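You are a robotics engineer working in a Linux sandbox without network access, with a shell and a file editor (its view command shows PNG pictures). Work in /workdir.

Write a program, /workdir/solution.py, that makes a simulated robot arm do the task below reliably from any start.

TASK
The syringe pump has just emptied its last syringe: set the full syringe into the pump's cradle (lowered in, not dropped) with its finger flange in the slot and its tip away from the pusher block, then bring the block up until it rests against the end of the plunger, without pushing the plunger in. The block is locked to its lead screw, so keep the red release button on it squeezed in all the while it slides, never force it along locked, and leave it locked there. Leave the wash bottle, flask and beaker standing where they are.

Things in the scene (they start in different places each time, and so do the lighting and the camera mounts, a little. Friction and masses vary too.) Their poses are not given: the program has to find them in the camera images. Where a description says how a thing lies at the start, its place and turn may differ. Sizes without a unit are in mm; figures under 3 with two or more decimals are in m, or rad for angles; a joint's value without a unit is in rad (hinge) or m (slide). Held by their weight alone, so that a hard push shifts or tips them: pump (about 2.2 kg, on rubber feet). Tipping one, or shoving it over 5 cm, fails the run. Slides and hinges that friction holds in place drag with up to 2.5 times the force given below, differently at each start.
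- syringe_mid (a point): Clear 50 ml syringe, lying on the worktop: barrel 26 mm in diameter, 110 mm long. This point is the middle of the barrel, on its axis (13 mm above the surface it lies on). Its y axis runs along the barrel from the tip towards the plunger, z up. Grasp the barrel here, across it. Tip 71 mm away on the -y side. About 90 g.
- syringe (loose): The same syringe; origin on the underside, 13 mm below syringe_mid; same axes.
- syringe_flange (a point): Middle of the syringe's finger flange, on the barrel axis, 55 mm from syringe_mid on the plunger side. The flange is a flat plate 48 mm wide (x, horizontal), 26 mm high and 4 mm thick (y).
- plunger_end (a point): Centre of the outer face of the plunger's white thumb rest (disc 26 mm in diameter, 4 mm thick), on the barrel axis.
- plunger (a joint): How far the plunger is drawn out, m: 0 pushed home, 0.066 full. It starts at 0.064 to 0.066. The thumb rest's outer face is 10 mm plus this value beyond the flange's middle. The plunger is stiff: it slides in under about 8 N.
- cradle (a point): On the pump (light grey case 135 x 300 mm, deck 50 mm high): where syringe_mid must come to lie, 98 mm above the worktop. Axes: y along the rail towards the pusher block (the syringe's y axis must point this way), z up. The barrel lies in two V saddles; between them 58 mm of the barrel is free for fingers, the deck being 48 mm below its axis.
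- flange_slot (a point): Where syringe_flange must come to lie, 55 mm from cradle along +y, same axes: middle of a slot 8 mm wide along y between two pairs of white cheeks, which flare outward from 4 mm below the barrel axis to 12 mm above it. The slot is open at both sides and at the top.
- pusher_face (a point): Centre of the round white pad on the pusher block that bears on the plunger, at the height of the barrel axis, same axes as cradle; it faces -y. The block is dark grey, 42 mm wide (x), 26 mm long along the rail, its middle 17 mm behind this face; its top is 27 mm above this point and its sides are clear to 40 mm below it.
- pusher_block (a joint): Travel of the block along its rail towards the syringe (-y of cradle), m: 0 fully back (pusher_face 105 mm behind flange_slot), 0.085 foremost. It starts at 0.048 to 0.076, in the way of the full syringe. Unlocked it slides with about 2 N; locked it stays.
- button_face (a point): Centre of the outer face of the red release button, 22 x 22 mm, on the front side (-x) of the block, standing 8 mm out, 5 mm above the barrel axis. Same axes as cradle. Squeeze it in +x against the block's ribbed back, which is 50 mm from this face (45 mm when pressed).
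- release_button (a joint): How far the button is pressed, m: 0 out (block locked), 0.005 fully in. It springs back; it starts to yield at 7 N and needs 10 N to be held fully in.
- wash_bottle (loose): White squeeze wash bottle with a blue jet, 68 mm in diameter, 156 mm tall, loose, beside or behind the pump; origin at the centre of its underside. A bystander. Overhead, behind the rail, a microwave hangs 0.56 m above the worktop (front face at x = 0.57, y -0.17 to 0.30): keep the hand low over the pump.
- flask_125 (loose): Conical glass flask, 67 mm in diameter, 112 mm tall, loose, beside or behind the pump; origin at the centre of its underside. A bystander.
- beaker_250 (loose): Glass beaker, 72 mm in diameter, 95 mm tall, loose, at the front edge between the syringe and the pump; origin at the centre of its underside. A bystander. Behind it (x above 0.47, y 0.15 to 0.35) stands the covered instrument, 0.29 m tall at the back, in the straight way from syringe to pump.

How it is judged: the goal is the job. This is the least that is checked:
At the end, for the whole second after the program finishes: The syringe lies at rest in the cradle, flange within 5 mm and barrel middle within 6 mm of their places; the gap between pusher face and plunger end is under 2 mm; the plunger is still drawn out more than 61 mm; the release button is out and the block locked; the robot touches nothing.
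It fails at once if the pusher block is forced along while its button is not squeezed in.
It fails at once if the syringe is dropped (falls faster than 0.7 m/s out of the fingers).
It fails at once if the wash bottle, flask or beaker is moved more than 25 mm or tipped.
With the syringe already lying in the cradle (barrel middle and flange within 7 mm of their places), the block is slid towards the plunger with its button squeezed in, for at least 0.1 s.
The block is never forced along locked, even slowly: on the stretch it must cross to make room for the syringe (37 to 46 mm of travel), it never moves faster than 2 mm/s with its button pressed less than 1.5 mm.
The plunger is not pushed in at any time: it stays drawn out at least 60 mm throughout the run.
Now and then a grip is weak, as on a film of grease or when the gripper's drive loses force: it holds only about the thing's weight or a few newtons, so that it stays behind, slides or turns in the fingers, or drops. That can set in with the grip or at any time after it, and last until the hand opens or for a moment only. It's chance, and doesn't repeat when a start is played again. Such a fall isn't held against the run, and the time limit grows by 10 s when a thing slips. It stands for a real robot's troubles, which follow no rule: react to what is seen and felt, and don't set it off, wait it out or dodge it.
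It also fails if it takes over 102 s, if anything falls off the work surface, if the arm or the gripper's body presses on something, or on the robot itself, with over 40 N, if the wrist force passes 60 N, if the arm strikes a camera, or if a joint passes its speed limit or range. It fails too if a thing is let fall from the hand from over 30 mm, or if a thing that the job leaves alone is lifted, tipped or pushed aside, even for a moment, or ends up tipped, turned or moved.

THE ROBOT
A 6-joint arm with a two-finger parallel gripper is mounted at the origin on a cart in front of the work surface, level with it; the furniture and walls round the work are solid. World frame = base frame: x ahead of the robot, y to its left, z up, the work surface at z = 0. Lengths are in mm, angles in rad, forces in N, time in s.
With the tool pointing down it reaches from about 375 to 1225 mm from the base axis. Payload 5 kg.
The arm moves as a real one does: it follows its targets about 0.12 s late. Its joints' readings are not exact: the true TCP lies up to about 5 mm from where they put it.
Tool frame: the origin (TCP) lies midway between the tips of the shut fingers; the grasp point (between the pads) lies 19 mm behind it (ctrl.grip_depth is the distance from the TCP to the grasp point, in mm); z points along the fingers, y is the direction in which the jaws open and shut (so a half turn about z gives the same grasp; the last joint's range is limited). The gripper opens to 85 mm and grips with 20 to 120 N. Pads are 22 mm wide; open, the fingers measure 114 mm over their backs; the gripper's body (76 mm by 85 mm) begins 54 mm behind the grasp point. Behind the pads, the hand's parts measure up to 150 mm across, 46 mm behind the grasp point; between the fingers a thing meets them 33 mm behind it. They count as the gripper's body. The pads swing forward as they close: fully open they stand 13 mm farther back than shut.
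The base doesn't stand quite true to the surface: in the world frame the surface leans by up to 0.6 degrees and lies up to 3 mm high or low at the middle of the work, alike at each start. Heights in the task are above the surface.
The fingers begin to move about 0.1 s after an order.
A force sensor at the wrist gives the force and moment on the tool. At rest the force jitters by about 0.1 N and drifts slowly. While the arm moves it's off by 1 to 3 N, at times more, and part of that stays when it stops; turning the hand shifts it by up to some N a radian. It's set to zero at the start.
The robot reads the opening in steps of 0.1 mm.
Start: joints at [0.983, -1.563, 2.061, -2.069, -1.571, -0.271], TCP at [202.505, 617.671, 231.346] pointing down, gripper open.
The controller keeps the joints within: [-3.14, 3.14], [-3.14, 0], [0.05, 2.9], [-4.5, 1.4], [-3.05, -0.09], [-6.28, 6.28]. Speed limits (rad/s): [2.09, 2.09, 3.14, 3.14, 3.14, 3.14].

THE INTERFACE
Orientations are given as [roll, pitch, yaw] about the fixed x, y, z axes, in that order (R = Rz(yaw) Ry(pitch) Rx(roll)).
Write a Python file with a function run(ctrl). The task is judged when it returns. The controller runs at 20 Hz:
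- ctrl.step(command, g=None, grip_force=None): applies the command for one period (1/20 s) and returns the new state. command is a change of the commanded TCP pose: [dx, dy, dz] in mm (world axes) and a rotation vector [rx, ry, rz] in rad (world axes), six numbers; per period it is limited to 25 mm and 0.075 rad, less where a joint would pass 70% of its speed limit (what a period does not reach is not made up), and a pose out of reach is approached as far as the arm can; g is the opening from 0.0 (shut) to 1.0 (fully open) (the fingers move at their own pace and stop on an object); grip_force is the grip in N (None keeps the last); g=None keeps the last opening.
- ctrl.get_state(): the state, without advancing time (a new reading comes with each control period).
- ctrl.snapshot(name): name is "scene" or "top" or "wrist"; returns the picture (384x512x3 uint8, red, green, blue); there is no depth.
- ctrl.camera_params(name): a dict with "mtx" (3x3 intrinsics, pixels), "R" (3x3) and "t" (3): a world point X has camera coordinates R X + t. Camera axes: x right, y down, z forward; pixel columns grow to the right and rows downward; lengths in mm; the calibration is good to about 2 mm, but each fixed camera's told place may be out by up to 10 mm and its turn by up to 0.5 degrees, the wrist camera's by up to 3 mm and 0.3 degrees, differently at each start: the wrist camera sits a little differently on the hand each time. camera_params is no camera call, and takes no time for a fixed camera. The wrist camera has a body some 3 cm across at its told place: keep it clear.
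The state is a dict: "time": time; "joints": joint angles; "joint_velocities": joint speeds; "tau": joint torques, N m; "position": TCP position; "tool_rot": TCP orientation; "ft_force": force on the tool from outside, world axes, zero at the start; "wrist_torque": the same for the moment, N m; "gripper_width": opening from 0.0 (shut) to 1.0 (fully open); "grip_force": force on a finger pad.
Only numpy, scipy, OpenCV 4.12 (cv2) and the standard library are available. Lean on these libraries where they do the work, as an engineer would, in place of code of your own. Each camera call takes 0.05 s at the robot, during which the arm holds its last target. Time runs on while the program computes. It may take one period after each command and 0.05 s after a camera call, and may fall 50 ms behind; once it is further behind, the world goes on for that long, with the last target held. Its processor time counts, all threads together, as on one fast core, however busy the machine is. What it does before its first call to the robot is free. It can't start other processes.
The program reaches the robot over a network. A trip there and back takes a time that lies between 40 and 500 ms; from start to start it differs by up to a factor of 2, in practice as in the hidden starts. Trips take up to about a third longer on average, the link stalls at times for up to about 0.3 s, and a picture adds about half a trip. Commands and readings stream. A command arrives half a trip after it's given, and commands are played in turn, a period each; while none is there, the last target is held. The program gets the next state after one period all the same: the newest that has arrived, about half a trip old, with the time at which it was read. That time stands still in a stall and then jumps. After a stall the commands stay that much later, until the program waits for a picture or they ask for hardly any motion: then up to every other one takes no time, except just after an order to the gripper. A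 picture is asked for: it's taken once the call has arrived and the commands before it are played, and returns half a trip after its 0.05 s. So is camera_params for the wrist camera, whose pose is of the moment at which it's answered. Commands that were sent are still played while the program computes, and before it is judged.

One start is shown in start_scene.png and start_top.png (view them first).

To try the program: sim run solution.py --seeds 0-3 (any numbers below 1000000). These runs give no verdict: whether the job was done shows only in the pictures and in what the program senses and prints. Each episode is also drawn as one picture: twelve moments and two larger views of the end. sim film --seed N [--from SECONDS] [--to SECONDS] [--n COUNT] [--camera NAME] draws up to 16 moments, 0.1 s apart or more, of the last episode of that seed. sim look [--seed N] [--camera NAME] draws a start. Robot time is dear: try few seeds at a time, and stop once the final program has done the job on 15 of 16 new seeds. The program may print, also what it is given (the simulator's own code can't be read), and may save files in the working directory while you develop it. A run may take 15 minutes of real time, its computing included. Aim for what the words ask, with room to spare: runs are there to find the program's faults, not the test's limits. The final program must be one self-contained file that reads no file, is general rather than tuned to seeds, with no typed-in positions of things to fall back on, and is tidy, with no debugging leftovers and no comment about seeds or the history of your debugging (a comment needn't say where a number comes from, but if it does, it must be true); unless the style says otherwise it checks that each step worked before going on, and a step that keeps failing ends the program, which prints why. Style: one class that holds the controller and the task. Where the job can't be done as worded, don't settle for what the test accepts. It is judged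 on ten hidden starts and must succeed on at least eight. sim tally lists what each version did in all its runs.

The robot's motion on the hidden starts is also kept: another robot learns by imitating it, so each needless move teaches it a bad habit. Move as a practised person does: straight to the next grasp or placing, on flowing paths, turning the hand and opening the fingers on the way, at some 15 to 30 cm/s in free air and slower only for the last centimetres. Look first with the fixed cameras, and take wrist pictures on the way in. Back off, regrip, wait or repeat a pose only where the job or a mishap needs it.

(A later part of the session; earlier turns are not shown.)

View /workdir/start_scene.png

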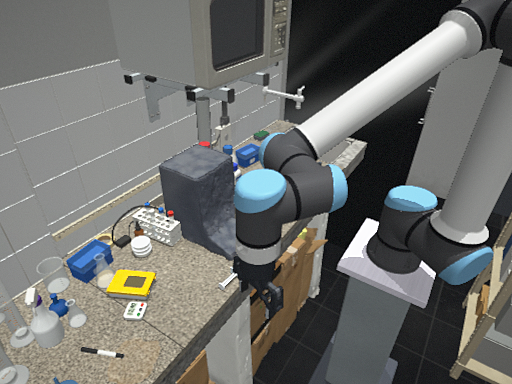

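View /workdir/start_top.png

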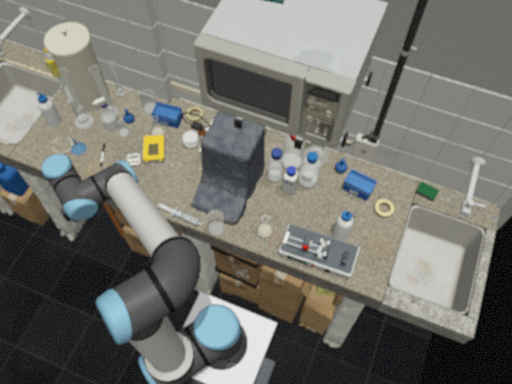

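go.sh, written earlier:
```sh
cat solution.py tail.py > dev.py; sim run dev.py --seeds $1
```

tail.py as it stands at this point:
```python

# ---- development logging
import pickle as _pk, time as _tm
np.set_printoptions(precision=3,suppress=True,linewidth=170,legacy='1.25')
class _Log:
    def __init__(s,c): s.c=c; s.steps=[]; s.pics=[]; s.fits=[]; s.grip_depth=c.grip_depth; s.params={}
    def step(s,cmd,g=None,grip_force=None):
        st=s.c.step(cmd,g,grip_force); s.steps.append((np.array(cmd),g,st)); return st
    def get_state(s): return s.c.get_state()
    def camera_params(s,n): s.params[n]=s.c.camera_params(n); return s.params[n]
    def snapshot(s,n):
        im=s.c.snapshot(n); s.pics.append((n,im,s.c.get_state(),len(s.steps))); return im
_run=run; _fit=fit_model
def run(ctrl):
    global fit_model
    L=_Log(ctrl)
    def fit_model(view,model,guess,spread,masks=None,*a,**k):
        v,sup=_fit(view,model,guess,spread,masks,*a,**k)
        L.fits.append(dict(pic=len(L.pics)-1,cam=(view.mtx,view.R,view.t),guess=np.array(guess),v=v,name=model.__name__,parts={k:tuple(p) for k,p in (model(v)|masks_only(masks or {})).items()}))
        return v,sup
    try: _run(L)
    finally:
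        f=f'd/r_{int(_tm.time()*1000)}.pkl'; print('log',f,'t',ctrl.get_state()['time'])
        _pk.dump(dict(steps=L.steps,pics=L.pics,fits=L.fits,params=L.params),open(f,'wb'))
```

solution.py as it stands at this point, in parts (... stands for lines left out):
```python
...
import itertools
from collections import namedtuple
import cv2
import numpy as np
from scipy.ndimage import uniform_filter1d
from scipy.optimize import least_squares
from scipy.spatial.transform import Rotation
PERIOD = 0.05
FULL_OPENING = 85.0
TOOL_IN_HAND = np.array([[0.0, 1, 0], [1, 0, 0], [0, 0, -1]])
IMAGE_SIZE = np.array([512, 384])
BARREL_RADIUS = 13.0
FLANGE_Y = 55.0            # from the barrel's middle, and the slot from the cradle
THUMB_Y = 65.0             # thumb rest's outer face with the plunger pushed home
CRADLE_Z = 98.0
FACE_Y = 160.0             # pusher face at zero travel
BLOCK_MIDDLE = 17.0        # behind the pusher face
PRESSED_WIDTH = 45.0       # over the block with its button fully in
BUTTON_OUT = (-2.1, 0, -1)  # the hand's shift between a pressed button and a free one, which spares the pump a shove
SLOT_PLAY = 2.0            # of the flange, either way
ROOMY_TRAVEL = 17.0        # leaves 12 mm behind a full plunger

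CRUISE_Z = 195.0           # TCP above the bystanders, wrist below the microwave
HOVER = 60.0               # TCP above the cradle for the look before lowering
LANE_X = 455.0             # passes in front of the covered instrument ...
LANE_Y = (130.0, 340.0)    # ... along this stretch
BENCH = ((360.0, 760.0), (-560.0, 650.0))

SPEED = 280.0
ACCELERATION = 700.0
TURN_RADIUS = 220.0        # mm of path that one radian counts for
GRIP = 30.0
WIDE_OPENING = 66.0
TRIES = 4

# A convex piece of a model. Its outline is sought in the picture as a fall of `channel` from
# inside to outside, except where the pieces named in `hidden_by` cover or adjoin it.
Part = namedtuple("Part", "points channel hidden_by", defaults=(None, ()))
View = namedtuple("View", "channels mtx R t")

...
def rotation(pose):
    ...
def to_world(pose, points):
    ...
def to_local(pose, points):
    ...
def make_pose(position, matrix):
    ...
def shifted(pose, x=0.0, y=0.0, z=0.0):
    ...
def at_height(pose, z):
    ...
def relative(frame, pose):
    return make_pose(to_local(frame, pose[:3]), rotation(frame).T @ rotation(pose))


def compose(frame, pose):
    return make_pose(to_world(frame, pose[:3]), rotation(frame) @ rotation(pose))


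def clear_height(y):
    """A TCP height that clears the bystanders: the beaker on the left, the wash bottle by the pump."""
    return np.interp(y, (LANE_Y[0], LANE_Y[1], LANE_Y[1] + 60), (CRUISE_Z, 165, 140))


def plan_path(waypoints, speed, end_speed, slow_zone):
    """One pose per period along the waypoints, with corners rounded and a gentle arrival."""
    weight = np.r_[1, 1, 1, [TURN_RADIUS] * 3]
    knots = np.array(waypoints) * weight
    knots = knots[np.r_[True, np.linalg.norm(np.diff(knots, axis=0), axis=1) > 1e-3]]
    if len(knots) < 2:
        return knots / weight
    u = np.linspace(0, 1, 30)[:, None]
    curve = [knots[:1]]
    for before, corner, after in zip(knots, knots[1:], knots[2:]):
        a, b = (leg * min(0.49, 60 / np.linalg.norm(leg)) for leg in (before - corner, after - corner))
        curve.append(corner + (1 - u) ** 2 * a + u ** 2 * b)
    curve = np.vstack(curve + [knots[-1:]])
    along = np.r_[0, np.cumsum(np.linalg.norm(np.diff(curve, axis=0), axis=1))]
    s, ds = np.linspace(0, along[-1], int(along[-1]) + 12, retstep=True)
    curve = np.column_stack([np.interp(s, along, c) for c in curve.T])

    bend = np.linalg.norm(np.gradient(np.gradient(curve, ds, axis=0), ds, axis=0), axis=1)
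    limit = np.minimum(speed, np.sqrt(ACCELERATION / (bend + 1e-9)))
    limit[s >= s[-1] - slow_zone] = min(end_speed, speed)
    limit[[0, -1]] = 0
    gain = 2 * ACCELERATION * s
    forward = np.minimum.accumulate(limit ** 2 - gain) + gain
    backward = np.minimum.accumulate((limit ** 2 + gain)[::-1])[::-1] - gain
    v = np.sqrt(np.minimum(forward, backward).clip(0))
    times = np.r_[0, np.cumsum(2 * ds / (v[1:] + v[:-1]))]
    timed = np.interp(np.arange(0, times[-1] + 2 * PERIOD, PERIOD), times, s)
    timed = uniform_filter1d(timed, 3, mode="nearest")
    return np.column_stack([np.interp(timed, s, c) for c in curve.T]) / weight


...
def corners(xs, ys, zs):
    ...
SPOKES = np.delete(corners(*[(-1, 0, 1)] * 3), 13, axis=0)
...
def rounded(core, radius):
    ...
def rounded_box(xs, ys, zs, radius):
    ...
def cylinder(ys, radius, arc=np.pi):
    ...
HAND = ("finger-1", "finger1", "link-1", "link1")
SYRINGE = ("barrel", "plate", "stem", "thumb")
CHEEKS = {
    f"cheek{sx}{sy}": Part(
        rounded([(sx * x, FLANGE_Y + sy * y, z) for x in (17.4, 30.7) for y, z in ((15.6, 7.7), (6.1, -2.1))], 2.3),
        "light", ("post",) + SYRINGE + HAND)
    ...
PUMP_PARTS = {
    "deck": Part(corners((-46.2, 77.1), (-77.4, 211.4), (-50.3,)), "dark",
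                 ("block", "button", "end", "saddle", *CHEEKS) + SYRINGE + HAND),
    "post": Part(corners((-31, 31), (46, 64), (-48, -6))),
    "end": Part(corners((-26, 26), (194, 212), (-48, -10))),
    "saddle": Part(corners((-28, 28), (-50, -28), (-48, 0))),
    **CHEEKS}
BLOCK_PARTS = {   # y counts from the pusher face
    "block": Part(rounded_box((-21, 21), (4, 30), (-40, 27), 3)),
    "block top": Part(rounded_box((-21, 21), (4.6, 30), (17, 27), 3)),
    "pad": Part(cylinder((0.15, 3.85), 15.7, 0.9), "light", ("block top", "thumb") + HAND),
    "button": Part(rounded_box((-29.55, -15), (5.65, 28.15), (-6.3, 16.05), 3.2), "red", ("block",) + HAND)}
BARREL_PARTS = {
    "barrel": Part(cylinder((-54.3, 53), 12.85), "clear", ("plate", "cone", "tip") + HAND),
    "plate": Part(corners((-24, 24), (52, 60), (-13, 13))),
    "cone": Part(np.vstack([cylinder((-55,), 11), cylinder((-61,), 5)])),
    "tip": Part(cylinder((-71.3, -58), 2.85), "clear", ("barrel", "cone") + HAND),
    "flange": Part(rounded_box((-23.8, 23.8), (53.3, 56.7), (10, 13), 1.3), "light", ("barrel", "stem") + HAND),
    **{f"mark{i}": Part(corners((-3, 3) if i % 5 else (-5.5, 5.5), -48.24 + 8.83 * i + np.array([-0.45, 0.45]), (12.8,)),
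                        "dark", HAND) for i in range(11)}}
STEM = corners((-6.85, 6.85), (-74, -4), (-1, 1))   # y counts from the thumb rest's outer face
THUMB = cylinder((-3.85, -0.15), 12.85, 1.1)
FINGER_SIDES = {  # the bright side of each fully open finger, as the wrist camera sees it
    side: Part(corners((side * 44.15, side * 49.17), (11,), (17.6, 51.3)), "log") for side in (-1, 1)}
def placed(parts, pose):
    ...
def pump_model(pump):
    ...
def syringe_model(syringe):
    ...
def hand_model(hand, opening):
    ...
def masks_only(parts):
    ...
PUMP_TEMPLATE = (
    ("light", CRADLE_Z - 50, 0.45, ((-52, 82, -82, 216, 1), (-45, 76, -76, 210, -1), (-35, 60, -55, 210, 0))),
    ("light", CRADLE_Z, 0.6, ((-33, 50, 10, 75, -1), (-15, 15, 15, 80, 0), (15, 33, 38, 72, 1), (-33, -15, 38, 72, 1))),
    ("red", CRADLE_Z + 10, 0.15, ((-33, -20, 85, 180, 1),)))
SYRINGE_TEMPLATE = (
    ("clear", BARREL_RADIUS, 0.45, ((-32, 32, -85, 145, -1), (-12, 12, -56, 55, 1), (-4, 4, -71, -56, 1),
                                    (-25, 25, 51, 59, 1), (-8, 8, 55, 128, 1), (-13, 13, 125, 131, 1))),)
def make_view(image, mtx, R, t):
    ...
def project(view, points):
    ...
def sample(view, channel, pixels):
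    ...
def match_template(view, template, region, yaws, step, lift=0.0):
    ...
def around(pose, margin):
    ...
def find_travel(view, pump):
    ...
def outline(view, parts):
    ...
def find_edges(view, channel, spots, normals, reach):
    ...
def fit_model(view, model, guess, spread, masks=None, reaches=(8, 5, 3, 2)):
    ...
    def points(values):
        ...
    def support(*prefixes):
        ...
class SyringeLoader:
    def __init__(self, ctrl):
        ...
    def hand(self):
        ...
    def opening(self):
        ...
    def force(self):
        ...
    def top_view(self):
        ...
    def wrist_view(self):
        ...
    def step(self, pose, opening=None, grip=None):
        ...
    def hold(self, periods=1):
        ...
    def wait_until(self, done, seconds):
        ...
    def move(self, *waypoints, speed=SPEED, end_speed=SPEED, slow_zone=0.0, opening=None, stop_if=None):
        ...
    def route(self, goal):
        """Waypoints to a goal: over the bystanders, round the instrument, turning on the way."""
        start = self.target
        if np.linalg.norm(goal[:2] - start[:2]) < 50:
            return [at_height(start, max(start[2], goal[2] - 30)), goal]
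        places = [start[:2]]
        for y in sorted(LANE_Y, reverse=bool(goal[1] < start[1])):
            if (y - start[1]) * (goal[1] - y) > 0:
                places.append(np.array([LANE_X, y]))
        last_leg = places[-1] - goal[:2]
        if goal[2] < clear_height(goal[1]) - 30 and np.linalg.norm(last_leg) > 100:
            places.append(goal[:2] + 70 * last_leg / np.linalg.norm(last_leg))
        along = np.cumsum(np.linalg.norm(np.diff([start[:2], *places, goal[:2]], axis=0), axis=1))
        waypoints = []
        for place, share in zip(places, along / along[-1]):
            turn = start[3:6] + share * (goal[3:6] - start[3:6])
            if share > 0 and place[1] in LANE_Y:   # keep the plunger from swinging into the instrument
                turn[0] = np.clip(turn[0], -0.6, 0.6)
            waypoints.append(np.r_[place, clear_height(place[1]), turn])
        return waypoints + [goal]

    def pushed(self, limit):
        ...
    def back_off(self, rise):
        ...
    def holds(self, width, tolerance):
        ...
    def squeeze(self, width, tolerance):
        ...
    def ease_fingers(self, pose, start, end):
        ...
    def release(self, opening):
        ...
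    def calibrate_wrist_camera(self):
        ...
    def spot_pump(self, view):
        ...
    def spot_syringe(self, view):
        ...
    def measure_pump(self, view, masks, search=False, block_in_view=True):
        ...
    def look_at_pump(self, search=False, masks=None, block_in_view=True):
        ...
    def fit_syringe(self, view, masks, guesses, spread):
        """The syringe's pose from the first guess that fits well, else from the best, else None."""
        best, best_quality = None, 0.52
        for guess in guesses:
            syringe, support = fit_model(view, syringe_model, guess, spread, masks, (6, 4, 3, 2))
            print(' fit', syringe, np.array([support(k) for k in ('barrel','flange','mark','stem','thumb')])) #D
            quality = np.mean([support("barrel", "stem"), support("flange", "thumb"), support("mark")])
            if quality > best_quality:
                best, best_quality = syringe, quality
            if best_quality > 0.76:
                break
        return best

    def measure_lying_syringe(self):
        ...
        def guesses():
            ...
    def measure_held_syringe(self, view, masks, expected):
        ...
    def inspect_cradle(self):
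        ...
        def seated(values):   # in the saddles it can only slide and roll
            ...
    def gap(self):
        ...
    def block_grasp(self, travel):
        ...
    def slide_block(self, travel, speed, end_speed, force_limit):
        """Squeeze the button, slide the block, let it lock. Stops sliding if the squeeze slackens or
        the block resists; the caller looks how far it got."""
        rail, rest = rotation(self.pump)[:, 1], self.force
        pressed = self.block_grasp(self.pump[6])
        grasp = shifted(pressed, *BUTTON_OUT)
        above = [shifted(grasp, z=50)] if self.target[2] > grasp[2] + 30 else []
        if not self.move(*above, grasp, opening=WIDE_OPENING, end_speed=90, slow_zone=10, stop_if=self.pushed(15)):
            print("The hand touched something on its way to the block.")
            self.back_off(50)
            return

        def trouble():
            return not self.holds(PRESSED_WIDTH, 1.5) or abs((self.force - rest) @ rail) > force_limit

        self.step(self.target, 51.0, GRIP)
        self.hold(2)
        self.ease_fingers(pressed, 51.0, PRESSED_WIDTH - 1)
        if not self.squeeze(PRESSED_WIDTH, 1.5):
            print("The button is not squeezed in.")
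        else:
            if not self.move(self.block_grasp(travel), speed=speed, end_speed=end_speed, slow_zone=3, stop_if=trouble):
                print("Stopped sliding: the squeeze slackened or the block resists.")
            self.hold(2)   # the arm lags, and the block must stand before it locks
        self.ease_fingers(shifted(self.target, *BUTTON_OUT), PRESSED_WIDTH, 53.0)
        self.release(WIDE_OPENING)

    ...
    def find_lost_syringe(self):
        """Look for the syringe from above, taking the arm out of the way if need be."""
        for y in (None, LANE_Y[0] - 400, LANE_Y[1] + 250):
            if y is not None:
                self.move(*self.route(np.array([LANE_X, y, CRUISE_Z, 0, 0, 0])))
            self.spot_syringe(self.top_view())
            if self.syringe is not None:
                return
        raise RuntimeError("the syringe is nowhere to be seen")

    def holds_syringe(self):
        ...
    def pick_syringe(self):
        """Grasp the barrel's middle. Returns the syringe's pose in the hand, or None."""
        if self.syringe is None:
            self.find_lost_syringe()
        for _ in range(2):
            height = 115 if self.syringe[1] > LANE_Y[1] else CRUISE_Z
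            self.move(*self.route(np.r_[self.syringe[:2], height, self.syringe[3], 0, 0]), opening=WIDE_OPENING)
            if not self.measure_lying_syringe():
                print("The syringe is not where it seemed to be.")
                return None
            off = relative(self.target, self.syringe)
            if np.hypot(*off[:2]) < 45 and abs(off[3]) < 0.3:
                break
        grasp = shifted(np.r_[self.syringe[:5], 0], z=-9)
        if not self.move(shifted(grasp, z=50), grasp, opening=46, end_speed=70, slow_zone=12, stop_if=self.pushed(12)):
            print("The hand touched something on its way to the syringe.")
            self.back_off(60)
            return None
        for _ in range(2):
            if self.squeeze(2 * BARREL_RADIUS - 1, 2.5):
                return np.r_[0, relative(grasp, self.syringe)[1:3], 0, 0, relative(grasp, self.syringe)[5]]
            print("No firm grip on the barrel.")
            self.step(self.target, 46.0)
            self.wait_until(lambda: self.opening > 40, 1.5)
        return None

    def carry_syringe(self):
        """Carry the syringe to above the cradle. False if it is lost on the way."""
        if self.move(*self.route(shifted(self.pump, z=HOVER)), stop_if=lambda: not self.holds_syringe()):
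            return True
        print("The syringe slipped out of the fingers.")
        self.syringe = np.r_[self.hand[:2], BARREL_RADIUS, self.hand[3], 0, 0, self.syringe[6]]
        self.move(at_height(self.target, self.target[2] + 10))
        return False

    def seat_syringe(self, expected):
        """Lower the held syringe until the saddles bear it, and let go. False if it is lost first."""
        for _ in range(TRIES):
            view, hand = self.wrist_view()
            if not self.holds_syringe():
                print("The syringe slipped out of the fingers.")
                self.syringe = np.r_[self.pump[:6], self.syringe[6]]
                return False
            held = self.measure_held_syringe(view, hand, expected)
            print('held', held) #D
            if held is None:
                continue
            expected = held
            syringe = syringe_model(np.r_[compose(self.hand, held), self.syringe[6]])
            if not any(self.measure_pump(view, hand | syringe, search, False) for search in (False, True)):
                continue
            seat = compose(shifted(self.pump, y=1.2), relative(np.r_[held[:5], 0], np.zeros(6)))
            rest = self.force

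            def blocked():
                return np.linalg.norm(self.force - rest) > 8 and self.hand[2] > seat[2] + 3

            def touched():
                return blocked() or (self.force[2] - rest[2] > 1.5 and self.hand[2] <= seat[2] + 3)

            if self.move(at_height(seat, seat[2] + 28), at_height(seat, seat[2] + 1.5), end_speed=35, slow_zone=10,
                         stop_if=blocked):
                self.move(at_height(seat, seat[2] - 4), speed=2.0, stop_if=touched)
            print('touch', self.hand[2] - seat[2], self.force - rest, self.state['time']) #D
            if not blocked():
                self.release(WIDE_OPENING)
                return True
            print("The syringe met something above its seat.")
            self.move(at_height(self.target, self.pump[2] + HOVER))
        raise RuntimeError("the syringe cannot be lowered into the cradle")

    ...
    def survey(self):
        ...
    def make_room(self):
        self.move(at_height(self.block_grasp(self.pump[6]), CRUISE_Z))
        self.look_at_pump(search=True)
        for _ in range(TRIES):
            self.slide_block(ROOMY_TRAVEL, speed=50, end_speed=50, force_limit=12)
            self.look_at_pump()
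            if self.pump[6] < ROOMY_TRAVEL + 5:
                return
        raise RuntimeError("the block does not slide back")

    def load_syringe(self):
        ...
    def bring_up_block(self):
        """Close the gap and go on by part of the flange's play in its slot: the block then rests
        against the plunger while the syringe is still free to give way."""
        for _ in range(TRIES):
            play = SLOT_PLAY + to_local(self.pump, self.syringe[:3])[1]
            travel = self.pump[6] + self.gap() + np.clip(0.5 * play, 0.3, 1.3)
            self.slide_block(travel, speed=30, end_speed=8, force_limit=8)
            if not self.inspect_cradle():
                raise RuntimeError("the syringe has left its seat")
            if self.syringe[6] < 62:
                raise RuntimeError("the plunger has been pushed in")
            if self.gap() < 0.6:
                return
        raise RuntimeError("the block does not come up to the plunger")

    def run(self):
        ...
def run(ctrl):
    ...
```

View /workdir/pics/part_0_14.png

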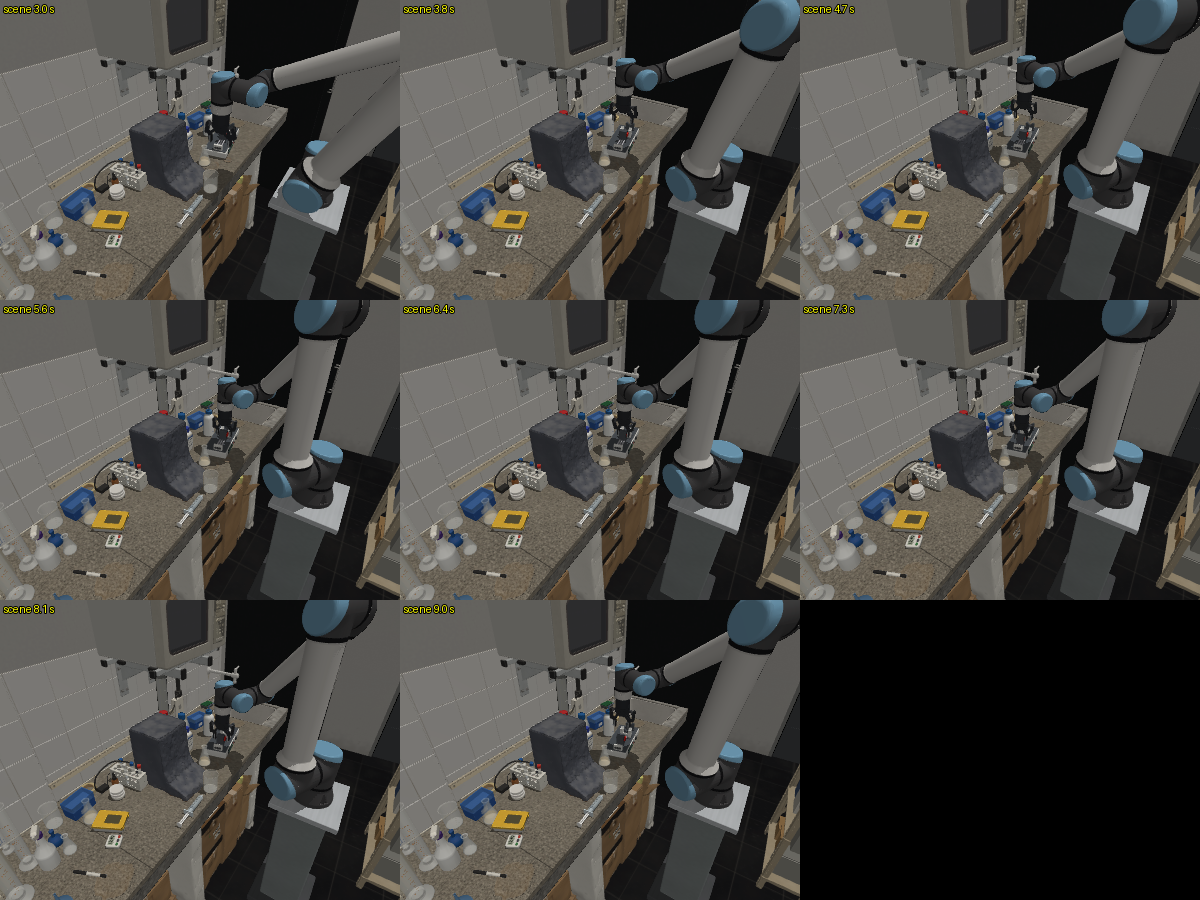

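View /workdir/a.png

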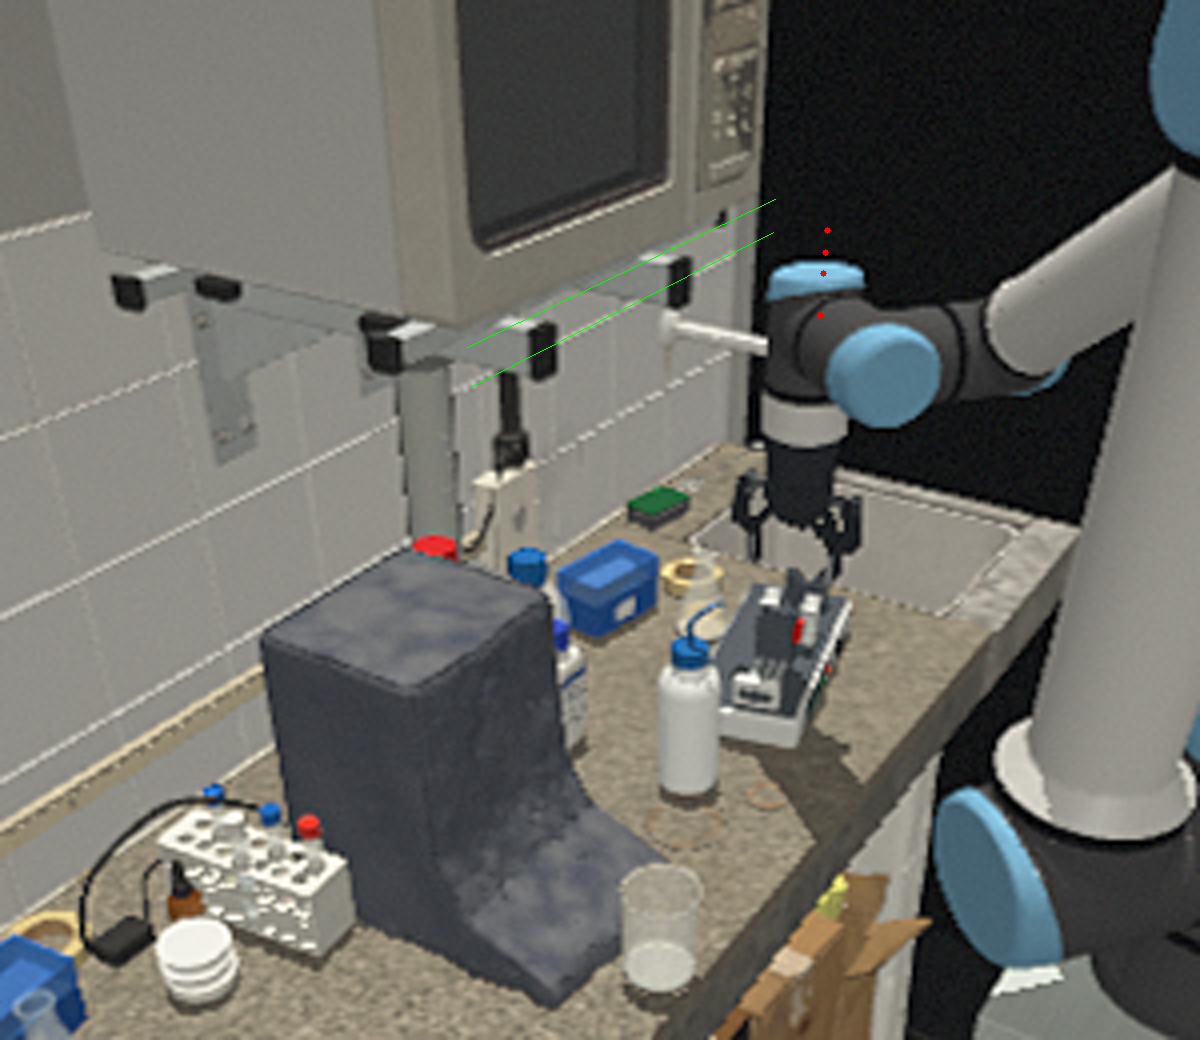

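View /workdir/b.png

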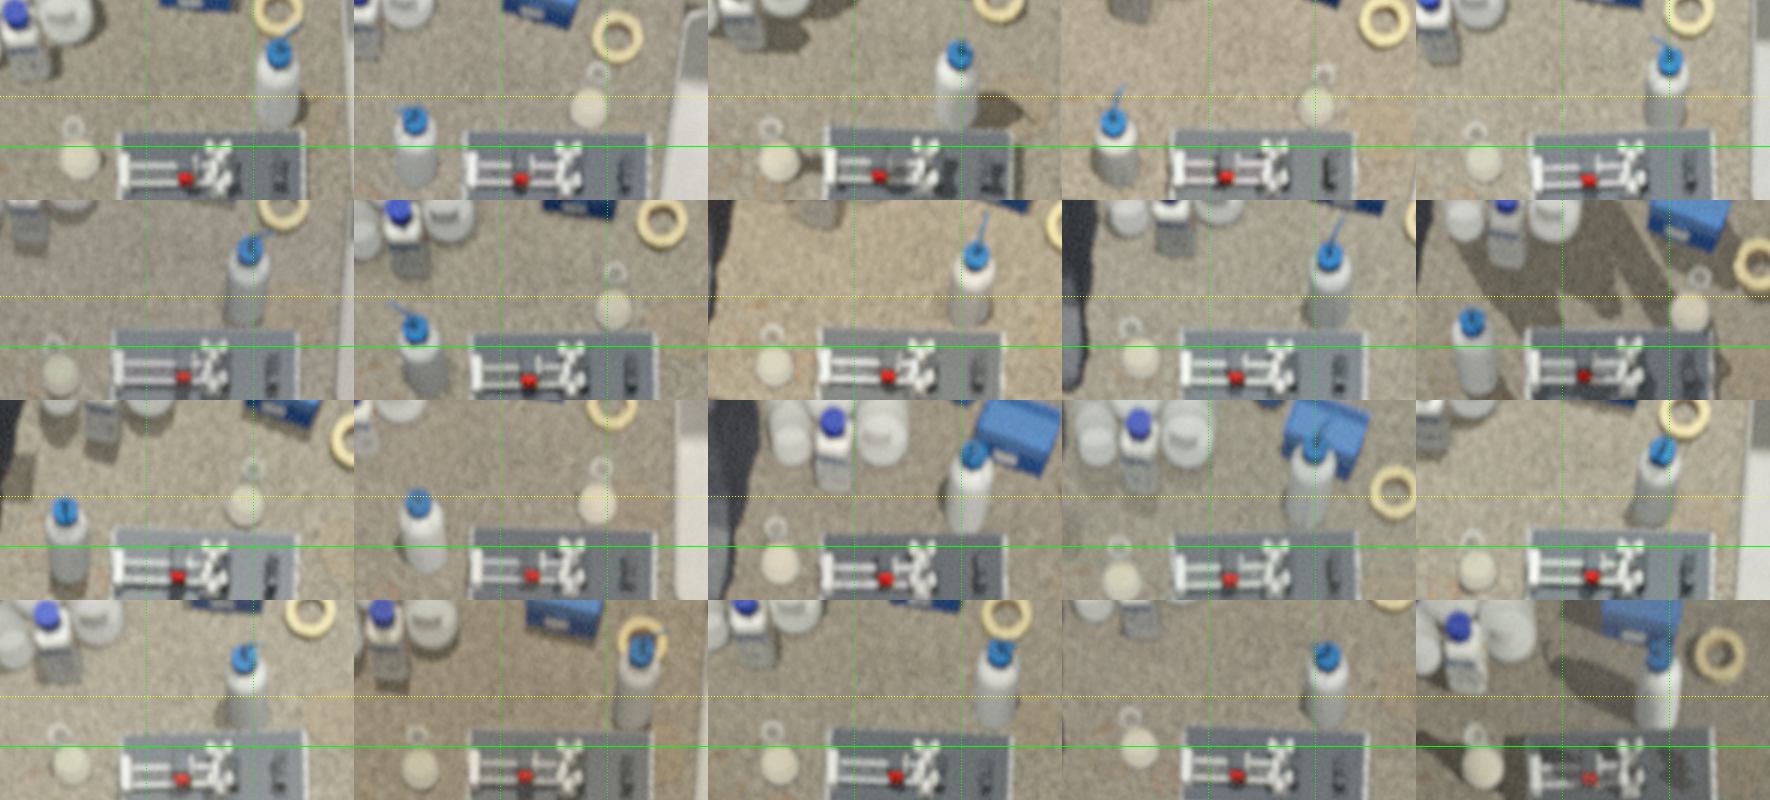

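```bash
cd /workdir; cat > v7.py <<'E'
import pickle,glob
import numpy as np
np.set_printoptions(precision=0,suppress=True)
o=pickle.load(open(sorted(glob.glob('d/p1*'))[-1],'rb')); p=o[-1][1]; C=-p['R'].T@p['t']
def ray(u,v): return p['R'].T@np.linalg.solve(p['mtx'],[u/4-.5+100,v/4-.5,1])
def at(u,v,ax,val): d=ray(u,v); return C+d*(val-C[ax])/d[ax]
for z in (550,560,570): print(z,[at(*q,2,z) for q in ((545,325),(682,258),(455,322),(755,195),(385,340))])
for q,t in (((545,375),(545,325)),((682,302),(682,258))): print('bottom',at(*q,1,at(*t,2,560)[1]))
b=at(689,783,2,-2); print('bottle',b,'cap',at(691,645,1,b[1]),'jet',[at(718,603,1,b[1]-k) for k in (0,20,35)])
E
python3 v7.py
```

```text
550 [array([568., 208., 550.]), array([567.,   6., 550.]), array([630., 239., 550.]), array([ 612., -209.,  550.]), array([650., 298., 550.])]
560 [array([550., 232., 560.]), array([550.,  36., 560.]), array([611., 262., 560.]), array([ 594., -174.,  560.]), array([630., 320., 560.])]
570 [array([533., 256., 570.]), array([532.,  65., 570.]), array([592., 285., 570.]), array([ 575., -138.,  570.]), array([610., 341., 570.])]
bottom [552. 232. 522.]
bottom [549.  36. 524.]
bottle [543.   8.  -2.] cap [546.   8. 171.] jet [array([517.,   8., 228.]), array([528., -12., 215.]), array([536., -27., 206.])]
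```

```bash
cd /workdir; python3 - <<'E'
s=open('solution.py').read()
def R(a,b):
    global s
    assert a in s,a
    s=s.replace(a,b)
a=s.index("def clear_height"); b=s.index("def plan_path")
s=s[:a]+'''def clear_height(x, y):
    """A TCP height that clears the beaker and, on the pump's side, the wash bottle's jet, while the
    wrist stays below the microwave and its brackets."""
    above = np.interp(y, (LANE_Y[0], LANE_Y[1], LANE_Y[1] + 60), (225, 165, 140))
    below = np.interp(y, (-130, -70), (208, 165))
    return np.interp(x, (470, 505), (above, min(above, below)))


'''+s[b:]
R("CRUISE_Z = 195.0           # TCP above the bystanders, wrist below the microwave\n","")
R('''LANE_X = 455.0             # passes in front of the covered instrument ...
LANE_Y = (130.0, 340.0)    # ... along this stretch''','''LANE_X = 455.0             # passes in front of the covered instrument and the microwave ...
LANE_Y = (50.0, 340.0)     # ... along this stretch''')
R("clear_height(goal[1])","clear_height(*goal[:2])"); R("clear_height(place[1])","clear_height(*place)")
R("for y in (None, LANE_Y[0] - 400, LANE_Y[1] + 250):","for y in (None, LANE_Y[0] - 300, LANE_Y[1] + 250):")
R("np.array([LANE_X, y, CRUISE_Z, 0, 0, 0])","np.array([LANE_X, y, clear_height(LANE_X, y), 0, 0, 0])")
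R("115 if self.syringe[1] > LANE_Y[1] else CRUISE_Z","115 if self.syringe[1] > LANE_Y[1] else clear_height(*self.syringe[:2])")
R("        self.move(at_height(self.block_grasp(self.pump[6]), CRUISE_Z))","        grasp = self.block_grasp(self.pump[6])\n        self.move(at_height(grasp, min(195, clear_height(*grasp[:2]))))")
R('''                self.release(WIDE_OPENING)
                return True''','''                self.release(BARREL_OPENING)
                return True''')
R("opening=46,","opening=BARREL_OPENING,"); R("self.step(self.target, 46.0)","self.step(self.target, BARREL_OPENING)")
R("WIDE_OPENING = 66.0\n","WIDE_OPENING = 66.0        # round the block, and to see the syringe between the fingers\nBARREL_OPENING = 46.0\n")
R("if quality > best_quality:",'if quality > best_quality and support("flange") > 0.25:')
R("if self.gap() < 0.6:","if self.gap() < 0.8:")
R("        self.move(at_height(self.target, self.target[2] + 10))\n","        self.move(self.target + (0, 0, 10, 0, 0, 0))\n")
open('solution.py','w').write(s)
t=open('tail.py').read()
t=t.replace("    finally:\n","    finally:\n        L.end=[(n,ctrl.snapshot(n)) for n in ('top',)]\n").replace("params=L.params","params=L.params,end=L.end")
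open('tail.py','w').write(t)
E
cat > v8.py <<'E'
import pickle,glob,sys,cv2,numpy as np
rows=[]
for f in sorted(glob.glob('d/r_*'))[-int(sys.argv[1]):]:
    o=pickle.load(open(f,'rb')); a=o['pics'][0][1]; b=o['end'][0][1]
    rows.append(cv2.resize(np.hstack([a[170:290,190:390],b[170:290,190:390],np.clip(cv2.absdiff(a,b)[170:290,190:390]*3.,0,255).astype(np.uint8)])[...,::-1],None,fx=1.7,fy=1.7,interpolation=2))
cv2.imwrite('a.png',np.vstack([np.hstack(rows[i:i+2]) for i in range(0,len(rows),2)]))
E
sh go.sh 14,13,3,7,21,22 | grep -v -e spot -e ' fit' -e 'cal ' -e drawn, -e held; python3 v8.py 6
```

View /workdir/a.png

```text
seed 14: ran (26.75 s, 0.37 s of it while the program computed)
  peaks (forces smoothed over 0.04 s; joint_speed as a share of its limit): {'wrist_N': 9.67, 'joint_speed': 0.31}
  printed:
    pump [ 560.721 -226.544   96.05     0.198    0.003    0.003   65.929] [0.985 0.926 0.958 0.   ]
    pump [ 560.682 -225.879   96.17     0.197    0.003    0.004   17.365] [0.973 0.    0.977 0.   ]
    pump [ 561.317 -226.676   95.349    0.197    0.003    0.005   17.365] [1.    0.987 0.    0.   ]
    touch 0.4716095977324102 [ 0.331 -0.008  1.691] 18.75
    pump [ 560.765 -225.648   95.992    0.197    0.003    0.005   17.097] [0.984 0.877 0.923 0.875]
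    seated [-0.203 -0.002 65.501] gap 12.605450134009686 0.8064516129032258 0.9722222222222222 0.9629629629629629 20.2583
    pump [ 560.896 -226.435   96.071    0.197    0.003    0.005   30.305] [0.961 0.918 1.    0.739]
    seated [-0.819 -0.003 65.349] gap 0.1645162492682175 0.5 0.9722222222222222 0.9591836734693877 25.125
    Done: the block rests against the plunger, which is drawn out 65.3 mm.
    log d/r_1799223842912.pkl t 25.3833
seed 13: ran (28.17 s, 0.38 s of it while the program computed)
  peaks (forces smoothed over 0.04 s; joint_speed as a share of its limit): {'wrist_N': 10.6, 'joint_speed': 0.31}
  printed:
    pump [ 585.682 -297.646   94.956    0.231    0.005    0.      51.092] [0.996 0.803 1.    0.   ]
    pump [ 585.537 -297.036   95.109    0.227    0.006    0.      17.389] [0.974 0.    0.977 0.   ]
    pump [ 586.603 -297.798   94.45     0.227    0.006    0.001   17.389] [1.    0.927 0.    0.   ]
    touch 1.0642326060706608 [-1.067  0.059  1.656] 19.9
    pump [ 585.904 -296.648   95.113    0.226    0.006    0.001   17.09 ] [0.984 0.908 0.917 0.75 ]
    seated [-0.269 -0.01  64.775] gap 13.40401901121436 0.7741935483870968 1.0 0.9907407407407407 21.4583
    pump [ 586.02  -297.252   95.271    0.226    0.005    0.001   31.401] [0.965 0.894 1.    0.778]
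    seated [-1.186 -0.009 64.643] gap 0.1419326295822998 0.5454545454545454 1.0 0.9595959595959596 26.4667
    Done: the block rests against the plunger, which is drawn out 64.6 mm.
    log d/r_1799223842743.pkl t 26.7917
seed 3: ran (29.27 s, 0.38 s of it while the program computed)
  peaks (forces smoothed over 0.04 s; joint_speed as a share of its limit): {'wrist_N': 8.95, 'joint_speed': 0.36}
  printed:
    pump [ 518.417 -405.981   95.383    0.112    0.001    0.006   50.371] [0.99  0.924 0.957 0.667]
    pump [ 518.438 -405.08    95.512    0.112    0.001    0.006   17.313] [0.968 0.    0.953 0.   ]
    pump [ 518.707 -405.749   94.667    0.113    0.001    0.006   17.313] [1.    0.933 0.    0.   ]
    touch 0.6560071799551679 [1.507 0.621 1.977] 21.2583
    pump [ 518.515 -404.977   95.213    0.112    0.001    0.006   17.114] [0.988 0.838 0.92  0.417]
    seated [-0.171  0.006 65.317] gap 12.739151136118778 0.8064516129032258 1.0 0.9537037037037037 22.7833
    pump [ 518.513 -405.654   95.25     0.112    0.001    0.007   30.809] [0.949 0.835 1.    0.8  ]
    seated [-1.069  0.004 65.103] gap 0.15781161777718467 0.5 1.0 1.0 27.575
    Done: the block rests against the plunger, which is drawn out 65.1 mm.
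    log d/r_1799223844228.pkl t 27.9
seed 7: ran (27.77 s, 0.38 s of it while the program computed)
  peaks (forces smoothed over 0.04 s; joint_speed as a share of its limit): {'wrist_N': 10.59, 'joint_speed': 0.34}
  printed:
    pump [ 497.795 -314.045   95.872    0.004   -0.       0.003   56.224] [0.989 0.862 1.    0.   ]
    pump [ 497.767 -312.237   96.148    0.      -0.       0.003   17.513] [0.957 0.    0.955 0.   ]
    pump [ 497.754 -312.851   95.272    0.      -0.       0.003   17.513] [1.    0.925 0.    0.   ]
    touch 0.12403345114604747 [-1.67   0.574  2.967] 19.8667
    pump [ 497.748 -312.266   95.708   -0.      -0.       0.004   17.294] [0.984 0.811 0.92  0.875]
    seated [ 0.098 -0.006 66.044] gap 11.564720664841133 0.8064516129032258 1.0 0.9259259259259259 21.3417
    pump [ 498.06  -312.956   95.883   -0.001   -0.001    0.004   29.861] [0.961 0.741 1.    0.808]
    seated [-0.956 -0.005 65.999] gap 0.09683985361820646 0.5833333333333334 1.0 0.99 26.1167
    Done: the block rests against the plunger, which is drawn out 66.0 mm.
    log d/r_1799223844528.pkl t 26.4167
seed 21: ran (28.7 s, 0.38 s of it while the program computed)
  peaks (forces smoothed over 0.04 s; joint_speed as a share of its limit): {'wrist_N': 10.31, 'joint_speed': 0.36}
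  printed:
    pump [ 501.036 -404.529   95.188    0.066    0.003    0.      53.222] [0.992 0.8   1.    0.   ]
    pump [ 500.727 -403.461   95.237    0.063    0.003    0.001   17.436] [0.968 0.    0.977 0.   ]
    pump [ 501.216 -403.649   94.85     0.063    0.003    0.001   17.436] [1.    0.938 0.    0.   ]
    touch 0.03420191601709632 [-0.626  0.362  2.736] 20.9417
    pump [ 501.111 -403.37    95.145    0.063    0.004    0.002   16.934] [0.988 0.878 0.917 0.875]
    seated [ 0.699 -0.004 65.938] gap 11.428040593041203 0.7419354838709677 0.9444444444444444 0.9259259259259259 22.425
    pump [ 501.147 -403.976   95.188    0.063    0.003    0.002   29.722] [0.949 0.907 1.    0.769]
    seated [-0.73  -0.001 66.008] gap 0.00032052271822635703 0.5 1.0 0.9166666666666666 27.0667
    Done: the block rests against the plunger, which is drawn out 66.0 mm.
    log d/r_1799223875514.pkl t 27.3333
seed 22: ran (28.8 s, 0.37 s of it while the program computed)
  peaks (forces smoothed over 0.04 s; joint_speed as a share of its limit): {'wrist_N': 9.01, 'joint_speed': 0.35}
  printed:
    pump [ 520.158 -369.892   95.045    0.137    0.003    0.002   60.86 ] [0.984 0.954 0.957 0.   ]
    pump [ 520.018 -369.409   95.167    0.136    0.004    0.002   17.308] [0.973 0.    0.953 0.   ]
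    pump [ 520.161 -370.101   94.456    0.136    0.004    0.002   17.308] [1.    0.944 0.    0.   ]
    touch 0.38868798407401073 [-0.038  0.742  1.782] 20.9333
    pump [ 520.011 -368.974   95.066    0.135    0.004    0.004   17.153] [0.98  0.905 0.92  0.894]
    seated [-0.03  -0.003 66.273] gap 11.603252873102718 0.5666666666666667 1.0 0.9439252336448598 22.4333
    pump [ 520.073 -369.774   95.11     0.136    0.004    0.004   29.612] [0.953 0.892 1.    0.852]
    seated [-0.856 -0.004 66.307] gap -0.0634109781378811 0.8 1.0 0.9607843137254902 27.1417
    Done: the block rests against the plunger, which is drawn out 66.3 mm.
    log d/r_1799223877687.pkl t 27.4333
6 run
```

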